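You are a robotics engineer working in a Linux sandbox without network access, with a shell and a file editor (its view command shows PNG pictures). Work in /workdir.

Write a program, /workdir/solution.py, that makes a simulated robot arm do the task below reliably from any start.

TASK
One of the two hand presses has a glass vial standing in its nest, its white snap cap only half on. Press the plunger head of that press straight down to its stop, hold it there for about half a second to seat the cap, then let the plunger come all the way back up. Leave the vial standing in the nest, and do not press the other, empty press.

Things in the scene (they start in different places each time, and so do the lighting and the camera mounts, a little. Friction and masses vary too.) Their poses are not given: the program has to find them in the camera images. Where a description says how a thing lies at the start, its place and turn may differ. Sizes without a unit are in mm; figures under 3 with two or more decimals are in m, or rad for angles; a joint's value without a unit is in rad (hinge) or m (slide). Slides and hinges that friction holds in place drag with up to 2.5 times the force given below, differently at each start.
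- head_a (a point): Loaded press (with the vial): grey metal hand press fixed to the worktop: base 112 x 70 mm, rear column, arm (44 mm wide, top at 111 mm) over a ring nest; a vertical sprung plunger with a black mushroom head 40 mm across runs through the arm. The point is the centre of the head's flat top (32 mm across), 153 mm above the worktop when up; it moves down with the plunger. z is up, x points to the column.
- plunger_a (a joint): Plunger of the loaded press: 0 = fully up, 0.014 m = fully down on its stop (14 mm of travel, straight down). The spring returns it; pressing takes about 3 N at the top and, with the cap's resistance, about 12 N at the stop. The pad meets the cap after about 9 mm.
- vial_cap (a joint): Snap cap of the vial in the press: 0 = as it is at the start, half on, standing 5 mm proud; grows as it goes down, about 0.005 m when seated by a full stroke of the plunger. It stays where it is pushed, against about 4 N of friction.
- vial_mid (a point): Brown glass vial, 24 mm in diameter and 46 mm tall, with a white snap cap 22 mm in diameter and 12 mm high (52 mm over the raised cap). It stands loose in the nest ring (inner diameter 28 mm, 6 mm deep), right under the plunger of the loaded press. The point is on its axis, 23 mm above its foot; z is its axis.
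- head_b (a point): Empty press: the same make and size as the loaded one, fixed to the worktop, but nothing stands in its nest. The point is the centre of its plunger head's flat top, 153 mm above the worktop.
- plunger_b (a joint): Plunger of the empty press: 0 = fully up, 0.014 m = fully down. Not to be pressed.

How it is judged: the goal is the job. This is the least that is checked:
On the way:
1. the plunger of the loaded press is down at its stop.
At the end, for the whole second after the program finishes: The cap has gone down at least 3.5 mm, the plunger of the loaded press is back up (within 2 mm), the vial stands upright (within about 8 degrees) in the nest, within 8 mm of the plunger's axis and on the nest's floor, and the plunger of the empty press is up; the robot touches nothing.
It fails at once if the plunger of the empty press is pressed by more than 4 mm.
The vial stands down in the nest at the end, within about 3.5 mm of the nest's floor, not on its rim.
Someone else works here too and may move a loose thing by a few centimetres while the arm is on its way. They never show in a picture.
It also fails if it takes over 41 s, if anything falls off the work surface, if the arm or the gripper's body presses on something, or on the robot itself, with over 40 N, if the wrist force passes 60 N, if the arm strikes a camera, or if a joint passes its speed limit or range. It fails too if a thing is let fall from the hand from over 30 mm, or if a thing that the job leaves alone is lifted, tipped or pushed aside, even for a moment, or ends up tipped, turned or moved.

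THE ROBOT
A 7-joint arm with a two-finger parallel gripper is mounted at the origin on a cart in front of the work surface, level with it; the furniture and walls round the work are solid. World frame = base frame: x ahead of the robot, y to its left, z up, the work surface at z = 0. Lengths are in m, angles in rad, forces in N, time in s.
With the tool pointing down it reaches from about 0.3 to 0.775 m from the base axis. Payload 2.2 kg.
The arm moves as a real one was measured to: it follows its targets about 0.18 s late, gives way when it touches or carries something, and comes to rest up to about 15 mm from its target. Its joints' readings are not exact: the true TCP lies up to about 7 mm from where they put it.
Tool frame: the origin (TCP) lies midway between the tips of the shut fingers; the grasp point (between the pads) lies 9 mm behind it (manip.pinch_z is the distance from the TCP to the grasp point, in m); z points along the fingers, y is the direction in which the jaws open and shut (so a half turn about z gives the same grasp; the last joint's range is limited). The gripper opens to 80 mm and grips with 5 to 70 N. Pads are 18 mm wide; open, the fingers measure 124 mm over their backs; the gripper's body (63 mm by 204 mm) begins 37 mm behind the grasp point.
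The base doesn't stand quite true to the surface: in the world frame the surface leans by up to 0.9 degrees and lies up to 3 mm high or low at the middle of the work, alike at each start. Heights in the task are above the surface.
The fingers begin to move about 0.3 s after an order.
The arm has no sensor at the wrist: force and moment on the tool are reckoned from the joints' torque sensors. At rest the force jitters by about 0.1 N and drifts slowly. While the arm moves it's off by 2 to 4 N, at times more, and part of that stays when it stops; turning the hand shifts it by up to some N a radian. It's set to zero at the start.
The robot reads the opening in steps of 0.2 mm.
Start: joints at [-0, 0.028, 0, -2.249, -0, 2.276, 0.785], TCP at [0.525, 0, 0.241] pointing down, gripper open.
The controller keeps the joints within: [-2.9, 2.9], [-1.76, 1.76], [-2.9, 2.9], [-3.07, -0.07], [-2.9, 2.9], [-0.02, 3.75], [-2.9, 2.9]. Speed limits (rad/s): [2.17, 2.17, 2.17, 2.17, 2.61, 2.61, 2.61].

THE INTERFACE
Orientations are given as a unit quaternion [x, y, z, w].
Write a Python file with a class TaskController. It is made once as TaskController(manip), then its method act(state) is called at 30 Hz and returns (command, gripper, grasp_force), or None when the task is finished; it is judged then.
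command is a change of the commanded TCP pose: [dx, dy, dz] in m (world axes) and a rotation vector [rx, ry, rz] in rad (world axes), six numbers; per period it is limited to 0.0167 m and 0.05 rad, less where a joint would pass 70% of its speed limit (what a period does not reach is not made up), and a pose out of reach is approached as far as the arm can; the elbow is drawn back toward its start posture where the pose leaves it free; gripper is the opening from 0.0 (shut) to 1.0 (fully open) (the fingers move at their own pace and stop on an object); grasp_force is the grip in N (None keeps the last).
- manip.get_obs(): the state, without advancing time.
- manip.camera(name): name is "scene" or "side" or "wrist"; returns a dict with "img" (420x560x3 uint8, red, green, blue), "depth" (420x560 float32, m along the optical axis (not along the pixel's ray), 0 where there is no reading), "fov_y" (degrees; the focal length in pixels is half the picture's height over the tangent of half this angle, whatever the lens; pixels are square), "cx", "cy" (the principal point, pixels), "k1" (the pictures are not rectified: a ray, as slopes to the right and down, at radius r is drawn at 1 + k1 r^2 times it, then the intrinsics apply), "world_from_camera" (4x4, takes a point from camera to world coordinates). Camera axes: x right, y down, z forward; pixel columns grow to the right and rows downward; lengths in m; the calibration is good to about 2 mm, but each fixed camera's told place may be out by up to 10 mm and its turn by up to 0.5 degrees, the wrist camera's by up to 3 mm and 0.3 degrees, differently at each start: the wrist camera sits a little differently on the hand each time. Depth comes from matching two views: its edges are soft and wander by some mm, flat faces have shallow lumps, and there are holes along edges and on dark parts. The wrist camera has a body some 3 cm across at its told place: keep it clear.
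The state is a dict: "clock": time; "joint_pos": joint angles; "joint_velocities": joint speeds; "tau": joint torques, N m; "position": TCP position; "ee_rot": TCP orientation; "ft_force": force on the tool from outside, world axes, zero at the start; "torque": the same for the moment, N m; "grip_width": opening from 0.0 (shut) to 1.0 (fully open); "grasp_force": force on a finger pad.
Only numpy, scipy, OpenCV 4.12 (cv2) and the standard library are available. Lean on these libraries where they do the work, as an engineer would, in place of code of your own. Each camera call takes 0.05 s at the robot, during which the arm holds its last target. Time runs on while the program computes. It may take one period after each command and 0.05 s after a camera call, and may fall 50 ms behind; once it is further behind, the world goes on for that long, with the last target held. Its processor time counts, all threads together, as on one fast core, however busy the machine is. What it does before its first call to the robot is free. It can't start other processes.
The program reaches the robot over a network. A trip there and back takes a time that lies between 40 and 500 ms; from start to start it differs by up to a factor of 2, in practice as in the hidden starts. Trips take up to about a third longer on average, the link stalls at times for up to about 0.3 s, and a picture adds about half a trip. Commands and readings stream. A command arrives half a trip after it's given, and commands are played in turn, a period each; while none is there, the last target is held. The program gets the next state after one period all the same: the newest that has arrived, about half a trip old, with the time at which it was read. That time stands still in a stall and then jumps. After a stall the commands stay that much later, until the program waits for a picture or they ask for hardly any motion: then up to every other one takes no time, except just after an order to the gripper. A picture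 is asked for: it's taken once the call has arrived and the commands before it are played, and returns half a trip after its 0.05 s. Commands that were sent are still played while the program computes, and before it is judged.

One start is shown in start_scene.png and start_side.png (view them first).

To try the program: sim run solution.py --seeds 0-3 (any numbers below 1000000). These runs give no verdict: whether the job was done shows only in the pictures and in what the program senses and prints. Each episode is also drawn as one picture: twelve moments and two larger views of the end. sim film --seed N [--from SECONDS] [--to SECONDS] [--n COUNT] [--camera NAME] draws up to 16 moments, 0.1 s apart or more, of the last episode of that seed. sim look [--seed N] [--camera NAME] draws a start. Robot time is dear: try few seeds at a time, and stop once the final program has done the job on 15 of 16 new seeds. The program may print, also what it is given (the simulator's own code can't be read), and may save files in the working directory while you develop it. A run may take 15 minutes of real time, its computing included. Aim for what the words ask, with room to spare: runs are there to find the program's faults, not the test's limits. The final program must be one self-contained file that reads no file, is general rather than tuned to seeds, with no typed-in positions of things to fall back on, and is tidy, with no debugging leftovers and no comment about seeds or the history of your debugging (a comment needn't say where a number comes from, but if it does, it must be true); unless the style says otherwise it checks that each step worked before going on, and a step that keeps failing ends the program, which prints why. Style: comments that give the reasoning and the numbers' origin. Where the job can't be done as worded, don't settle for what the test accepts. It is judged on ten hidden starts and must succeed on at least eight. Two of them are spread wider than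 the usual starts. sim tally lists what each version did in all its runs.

View /workdir/start_scene.png

View /workdir/start_side.png

```bash
cd /workdir; ls -la; sim --help; sim run --help; sim look --help; sim film --help; nproc; python -V
```

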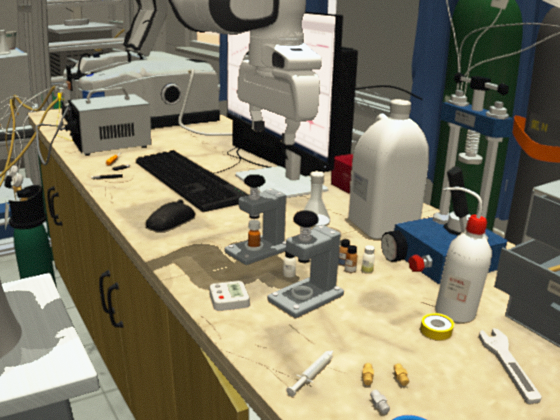

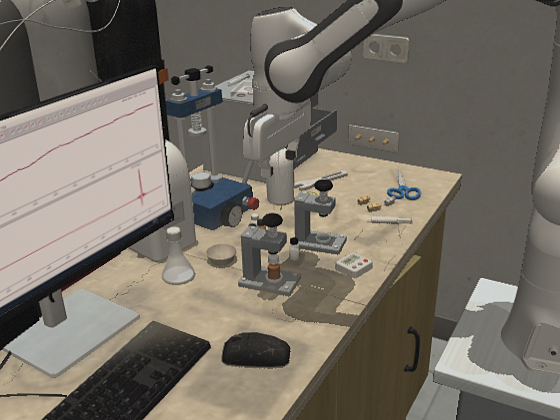

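```text
total 760
drwxr-xr-x  3 agent agent   4096 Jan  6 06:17 .
drwxr-xr-x 23 root  root    4096 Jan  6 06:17 ..
drwxr-xr-x  2 agent agent   4096 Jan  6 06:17 pics
-rw-r--r--  1 agent agent 411601 Jan  1  1970 start_scene.png
-rw-r--r--  1 agent agent 348236 Jan  1  1970 start_side.png
usage: sim [-h] {run,look,film,tally} ...

positional arguments:
  {run,look,film,tally}

options:
  -h, --help            show this help message and exit
usage: sim run [-h] [--seeds SEEDS] [--film] program

positional arguments:
  program

options:
  -h, --help     show this help message and exit
  --seeds SEEDS
  --film
usage: sim look [-h] [--seed SEED] [--camera CAMERA]

options:
  -h, --help       show this help message and exit
  --seed SEED
  --camera CAMERA
usage: sim film [-h] [--seed SEED] [--from START] [--to STOP] [--n N]
                [--camera CAMERA]

options:
  -h, --help       show this help message and exit
  --seed SEED
  --from START
  --to STOP
  --n N
  --camera CAMERA
4
Python 3.13.15
```

```bash
cd /workdir; mkdir -p data; cat > cap.py <<'E'
import numpy as np, pickle, os, time
class TaskController:
    def __init__(s, m):
        s.m=m
        print([a for a in dir(m) if not a.startswith('_')], m.pinch_z)
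    def act(s, st):
        d={'state':st}
        for c in ('scene','side','wrist'):
            d[c]=s.m.camera(c); print(c, s.m.get_obs()['clock'], {k:v for k,v in d[c].items() if k not in('img','depth')})
        print(st)
        n=len(os.listdir('data'))
        pickle.dump(d,open(f'data/s{n}.pkl','wb'))
        return None
E
sim run cap.py --seeds 0-5; ls data pics
```

```text
seed 0: ran (1.8 s)
  peaks (forces smoothed over 0.04 s; joint_speed as a share of its limit): {'wrist_N': 0.07, 'joint_speed': 0.0}
  printed:
    ['MotionError', 'camera', 'get_obs', 'pinch_z'] 0.0088
    scene 0.125 {'fov_y': 41.96634341030968, 'cx': 277.28750406587125, 'cy': 214.657411111862, 'k1': -0.22178662545962938, 'world_from_camera': array([[ 0.82657015, -0.21922231,  0.51838534,  0.02601359],
           [-0.56146321, -0.25692805,  0.78660475, -0.76748352],
           [-0.03925358, -0.94123831, -0.33545432,  0.4354463 ],
           [ 0.        ,  0.        ,  0.        ,  1.        ]])}
    side 0.3 {'fov_y': 35.50997577557531, 'cx': 283.5457720983622, 'cy': 211.94385525471023, 'k1': -0.0699701187994461, 'world_from_camera': array([[-0.86708345, -0.21772728,  0.44806375, -0.07738529],
           [-0.49773667,  0.41584297, -0.76113917,  0.99473124],
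           [-0.0206034 , -0.88298893, -0.46894141,  0.73290052],
           [ 0.        ,  0.        ,  0.        ,  1.        ]])}
    wrist 0.4667 {'fov_y': 65.62666320876679, 'cx': 277.0625103733171, 'cy': 214.90336970458884, 'k1': -0.058891542637747936, 'world_from_camera': array([[-1.15501564e-03, -9.26392087e-01, -3.76558584e-01,
             6.08633714e-01],
           [-9.99998876e-01,  7.10174008e-04,  1.32015251e-03,
            -1.30803478e-02],
           [-9.55556716e-04,  3.76559686e-01, -9.26391866e-01,
             3.32768957e-01],
           [ 0.00000000e+00,  0.00000000e+00,  0.00000000e+00,
             1.00000000e+00]])}
    {'clock': 0.0, 'joint_pos': array([-1.04809581e-04,  2.67303182e-02,  1.09373607e-04, -2.24791586e+00,
            6.26410775e-08,  2.27616378e+00,  7.85409228e-01]), 'joint_velocities': array([-0.00188439, -0.00049935, -0.00199888, -0.00021154,  0.00041671,
            0.00278605,  0.00014404]), 'tau': array([ -0.4191464 , -28.95651819,  -0.35132865,  20.67438485,
             0.47812766,   2.21100509,   0.22036681]), 'position': array([5.25384201e-01, 2.65022956e-06, 2.42001875e-01]), 'ee_rot': array([ 9.99999712e-01, -3.86972010e-06,  7.58803047e-04, -1.49183686e-06]), 'ft_force': array([0., 0., 0.]), 'torque': array([-0.00156379, -0.00101152, -0.00235219]), 'grasp_force': 0.0, 'grip_width': 1.0002484472049689}
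seed 1: ran (2.11 s)
  peaks (forces smoothed over 0.04 s; joint_speed as a share of its limit): {'wrist_N': 0.07, 'joint_speed': 0.0}
  printed:
    ['MotionError', 'camera', 'get_obs', 'pinch_z'] 0.0088
    scene 0.2083 {'fov_y': 41.96634341030968, 'cx': 277.28750406587125, 'cy': 214.657411111862, 'k1': -0.22178662545962938, 'world_from_camera': array([[ 0.82627322, -0.19770749,  0.5274318 ,  0.04391706],
           [-0.56319191, -0.27443764,  0.77942213, -0.7479165 ],
           [-0.00935046, -0.94106096, -0.33810773,  0.43458521],
           [ 0.        ,  0.        ,  0.        ,  1.        ]])}
    side 0.4667 {'fov_y': 35.50997577557531, 'cx': 283.5457720983622, 'cy': 211.94385525471023, 'k1': -0.0699701187994461, 'world_from_camera': array([[-0.87639796, -0.22321526,  0.42673361, -0.05973616],
           [-0.48139797,  0.43091353, -0.76326242,  0.99898331],
           [-0.01351347, -0.87435032, -0.48510711,  0.75667733],
           [ 0.        ,  0.        ,  0.        ,  1.        ]])}
    wrist 0.7333 {'fov_y': 65.62666320876679, 'cx': 277.0625103733171, 'cy': 214.90336970458884, 'k1': -0.058891542637747936, 'world_from_camera': array([[-1.15515091e-03, -9.26392032e-01, -3.76558719e-01,
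             6.08633547e-01],
           [-9.99998876e-01,  7.10259003e-04,  1.32030226e-03,
            -1.30757282e-02],
           [-9.55663271e-04,  3.76559821e-01, -9.26391811e-01,
             3.32764164e-01],
           [ 0.00000000e+00,  0.00000000e+00,  0.00000000e+00,
             1.00000000e+00]])}
    {'clock': 0.0, 'joint_pos': array([-9.88760685e-05,  2.67357560e-02,  1.01098797e-04, -2.24792176e+00,
            1.73878539e-06,  2.27617947e+00,  7.85397500e-01]), 'joint_velocities': array([-0.00161184,  0.00019282,  0.00155699,  0.00140082,  0.00065066,
            0.00137133,  0.000678  ]), 'tau': array([ -0.41616559, -28.93433815,  -0.3406659 ,  20.70078772,
             0.49788536,   2.21952378,   0.22001953]), 'position': array([5.25384754e-01, 1.58573521e-06, 2.41997839e-01]), 'ee_rot': array([ 9.99999710e-01,  2.82333067e-07,  7.60978305e-04, -2.01468711e-06]), 'ft_force': array([0., 0., 0.]), 'torque': array([ 0.00232116, -0.00531071,  0.00157123]), 'grasp_force': 0.0, 'grip_width': 1.0002484472049689}
seed 2: ran (2.04 s)
  peaks (forces smoothed over 0.04 s; joint_speed as a share of its limit): {'wrist_N': 0.07, 'joint_speed': 0.0}
  printed:
    ['MotionError', 'camera', 'get_obs', 'pinch_z'] 0.0088
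    scene 0.1667 {'fov_y': 41.96634341030968, 'cx': 277.28750406587125, 'cy': 214.657411111862, 'k1': -0.22178662545962938, 'world_from_camera': array([[ 0.82956633, -0.19536931,  0.52311617,  0.02005809],
           [-0.5583979 , -0.28454774,  0.77924603, -0.76462388],
           [-0.00338924, -0.93854324, -0.34514504,  0.44010081],
           [ 0.        ,  0.        ,  0.        ,  1.        ]])}
    side 0.425 {'fov_y': 35.50997577557531, 'cx': 283.5457720983622, 'cy': 211.94385525471023, 'k1': -0.0699701187994461, 'world_from_camera': array([[-0.86315819, -0.21460593,  0.45705824, -0.05354253],
           [-0.503733  ,  0.42837006, -0.75016808,  0.99645238],
           [-0.03479955, -0.87774904, -0.47785522,  0.75244864],
           [ 0.        ,  0.        ,  0.        ,  1.        ]])}
    wrist 0.675 {'fov_y': 65.62666320876679, 'cx': 277.0625103733171, 'cy': 214.90336970458884, 'k1': -0.058891542637747936, 'world_from_camera': array([[-1.15503221e-03, -9.26392038e-01, -3.76558704e-01,
             6.08636432e-01],
           [-9.99998876e-01,  7.10129784e-04,  1.32030498e-03,
            -1.30689281e-02],
           [-9.55714475e-04,  3.76559805e-01, -9.26391818e-01,
             3.32757636e-01],
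           [ 0.00000000e+00,  0.00000000e+00,  0.00000000e+00,
             1.00000000e+00]])}
    {'clock': 0.0, 'joint_pos': array([-9.08895715e-05,  2.67359591e-02,  1.04914992e-04, -2.24791641e+00,
           -4.71673366e-06,  2.27618423e+00,  7.85401455e-01]), 'joint_velocities': array([ 0.00114123,  0.00093645,  0.00066161, -0.0015703 ,  0.00042059,
            0.00042035,  0.00010188]), 'tau': array([ -0.41954654, -28.95469691,  -0.37381573,  20.67414292,
             0.48420412,   2.21251042,   0.19637558]), 'position': array([5.25387945e-01, 7.08623808e-06, 2.42000478e-01]), 'ee_rot': array([9.99999707e-01, 6.29655255e-06, 7.65933331e-04, 3.87342749e-07]), 'ft_force': array([0., 0., 0.]), 'torque': array([ 0.00058458,  0.00304978, -0.00166102]), 'grasp_force': 0.0, 'grip_width': 1.0002484472049689}
seed 3: ran (1.85 s)
  peaks (forces smoothed over 0.04 s; joint_speed as a share of its limit): {'wrist_N': 0.07, 'joint_speed': 0.0}
  printed:
    ['MotionError', 'camera', 'get_obs', 'pinch_z'] 0.0088
    scene 0.1417 {'fov_y': 41.96634341030968, 'cx': 277.28750406587125, 'cy': 214.657411111862, 'k1': -0.22178662545962938, 'world_from_camera': array([[ 0.84421911, -0.16514705,  0.50992209,  0.03090384],
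           [-0.53559916, -0.29662346,  0.79066305, -0.7521078 ],
           [ 0.02067919, -0.9406067 , -0.33886782,  0.44484602],
           [ 0.        ,  0.        ,  0.        ,  1.        ]])}
    side 0.3333 {'fov_y': 35.50997577557531, 'cx': 283.5457720983622, 'cy': 211.94385525471023, 'k1': -0.0699701187994461, 'world_from_camera': array([[-0.84672916, -0.26807754,  0.45954779, -0.07789246],
           [-0.53171533,  0.39697613, -0.74812349,  0.99581765],
           [ 0.0181256 , -0.87780657, -0.47867221,  0.74978887],
           [ 0.        ,  0.        ,  0.        ,  1.        ]])}
    wrist 0.5083 {'fov_y': 65.62666320876679, 'cx': 277.0625103733171, 'cy': 214.90336970458884, 'k1': -0.058891542637747936, 'world_from_camera': array([[-1.15513157e-03, -9.26391960e-01, -3.76558895e-01,
             6.08636035e-01],
           [-9.99998876e-01,  7.10245111e-04,  1.32028460e-03,
            -1.30769773e-02],
           [-9.55651928e-04,  3.76559997e-01, -9.26391740e-01,
             3.32765654e-01],
           [ 0.00000000e+00,  0.00000000e+00,  0.00000000e+00,
             1.00000000e+00]])}
    {'clock': 0.0, 'joint_pos': array([-9.66443701e-05,  2.67348915e-02,  9.89886348e-05, -2.24791708e+00,
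            9.72466345e-06,  2.27617635e+00,  7.85403326e-01]), 'joint_velocities': array([ 0.00016836,  0.00130429, -0.00082313, -0.00113635, -0.00048238,
           -0.00117741, -0.00014117]), 'tau': array([ -0.39702801, -28.94522527,  -0.36223577,  20.65388693,
             0.48362748,   2.22538427,   0.2246486 ]), 'position': array([5.25386041e-01, 2.52200251e-06, 2.42000050e-01]), 'ee_rot': array([ 9.99999710e-01, -5.15556211e-06,  7.62186603e-04, -5.03076712e-06]), 'ft_force': array([0., 0., 0.]), 'torque': array([-0.00154483, -0.0021476 , -0.00328405]), 'grasp_force': 0.0, 'grip_width': 1.0002484472049689}
seed 4: ran (1.89 s)
  peaks (forces smoothed over 0.04 s; joint_speed as a share of its limit): {'wrist_N': 0.07, 'joint_speed': 0.0}
  printed:
    ['MotionError', 'camera', 'get_obs', 'pinch_z'] 0.0088
    scene 0.15 {'fov_y': 41.96634341030968, 'cx': 277.28750406587125, 'cy': 214.657411111862, 'k1': -0.22178662545962938, 'world_from_camera': array([[ 0.82699014, -0.21204685,  0.52069516,  0.03693635],
           [-0.56220437, -0.30583629,  0.76836867, -0.74271469],
           [-0.00368268, -0.9281704 , -0.37213726,  0.45987928],
           [ 0.        ,  0.        ,  0.        ,  1.        ]])}
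    side 0.35 {'fov_y': 35.50997577557531, 'cx': 283.5457720983622, 'cy': 211.94385525471023, 'k1': -0.0699701187994461, 'world_from_camera': array([[-0.8542539 , -0.25654292,  0.452146  , -0.07090511],
           [-0.51963352,  0.39594037, -0.7571078 ,  0.99886747],
           [ 0.01520779, -0.88171251, -0.4715419 ,  0.75732847],
           [ 0.        ,  0.        ,  0.        ,  1.        ]])}
    wrist 0.5417 {'fov_y': 65.62666320876679, 'cx': 277.0625103733171, 'cy': 214.90336970458884, 'k1': -0.058891542637747936, 'world_from_camera': array([[-1.15521270e-03, -9.26391937e-01, -3.76558953e-01,
             6.08631694e-01],
           [-9.99998876e-01,  7.10313079e-04,  1.32033267e-03,
            -1.30760607e-02],
           [-9.55670790e-04,  3.76560055e-01, -9.26391716e-01,
             3.32764140e-01],
           [ 0.00000000e+00,  0.00000000e+00,  0.00000000e+00,
             1.00000000e+00]])}
    {'clock': 0.0, 'joint_pos': array([-9.74777452e-05,  2.67360058e-02,  1.03239469e-04, -2.24791233e+00,
            2.97651346e-06,  2.27617594e+00,  7.85390450e-01]), 'joint_velocities': array([-0.00055947, -0.00055511, -0.00131097,  0.00022802,  0.00023244,
           -0.00041673, -0.00014601]), 'tau': array([ -0.41158684, -28.97264733,  -0.37034108,  20.67821048,
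             0.4735375 ,   2.24171   ,   0.19100247]), 'position': array([5.25387777e-01, 3.58583648e-06, 2.42001495e-01]), 'ee_rot': array([ 9.99999708e-01,  5.17592190e-06,  7.63806085e-04, -2.51346680e-06]), 'ft_force': array([0., 0., 0.]), 'torque': array([ 0.00609986, -0.00438117,  0.00655055]), 'grasp_force': 0.0, 'grip_width': 1.0002484472049689}
seed 5: ran (1.95 s)
  peaks (forces smoothed over 0.04 s; joint_speed as a share of its limit): {'wrist_N': 0.07, 'joint_speed': 0.0}
  printed:
    ['MotionError', 'camera', 'get_obs', 'pinch_z'] 0.0088
    scene 0.1583 {'fov_y': 41.96634341030968, 'cx': 277.28750406587125, 'cy': 214.657411111862, 'k1': -0.22178662545962938, 'world_from_camera': array([[ 0.81809203, -0.19905408,  0.53953953,  0.03482548],
           [-0.57474744, -0.25074678,  0.77896819, -0.73729272],
           [-0.019769  , -0.94736663, -0.31953977,  0.43547759],
           [ 0.        ,  0.        ,  0.        ,  1.        ]])}
    side 0.3667 {'fov_y': 35.50997577557531, 'cx': 283.5457720983622, 'cy': 211.94385525471023, 'k1': -0.0699701187994461, 'world_from_camera': array([[-0.8707099 , -0.2167242 ,  0.44146902, -0.0509584 ],
           [-0.4908724 ,  0.43799951, -0.75312729,  0.98856042],
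           [-0.0301423 , -0.87246034, -0.48775444,  0.74465033],
           [ 0.        ,  0.        ,  0.        ,  1.        ]])}
    wrist 0.6 {'fov_y': 65.62666320876679, 'cx': 277.0625103733171, 'cy': 214.90336970458884, 'k1': -0.058891542637747936, 'world_from_camera': array([[-1.15518799e-03, -9.26391980e-01, -3.76558848e-01,
             6.08636996e-01],
           [-9.99998876e-01,  7.10252318e-04,  1.32041684e-03,
            -1.30719679e-02],
           [-9.55771776e-04,  3.76559950e-01, -9.26391759e-01,
             3.32760649e-01],
           [ 0.00000000e+00,  0.00000000e+00,  0.00000000e+00,
             1.00000000e+00]])}
    {'clock': 0.0, 'joint_pos': array([-9.61973675e-05,  2.67297143e-02,  1.01696628e-04, -2.24792613e+00,
            4.10367856e-06,  2.27616849e+00,  7.85388652e-01]), 'joint_velocities': array([-0.00093476, -0.00137957,  0.00011144, -0.0002406 ,  0.00033915,
           -0.00239405, -0.0012266 ]), 'tau': array([ -0.4023356 , -28.97803448,  -0.35001272,  20.64367759,
             0.46953506,   2.20700204,   0.22941815]), 'position': array([5.25381129e-01, 3.56821431e-06, 2.41998144e-01]), 'ee_rot': array([ 9.99999714e-01,  5.57850888e-06,  7.56320979e-04, -2.92112046e-06]), 'ft_force': array([0., 0., 0.]), 'torque': array([-0.00051551,  0.00137985,  0.00221192]), 'grasp_force': 0.0, 'grip_width': 1.0002484472049689}
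6 run
data:
s0.pkl
s1.pkl
s2.pkl
s3.pkl
s4.pkl
s5.pkl

pics:
```

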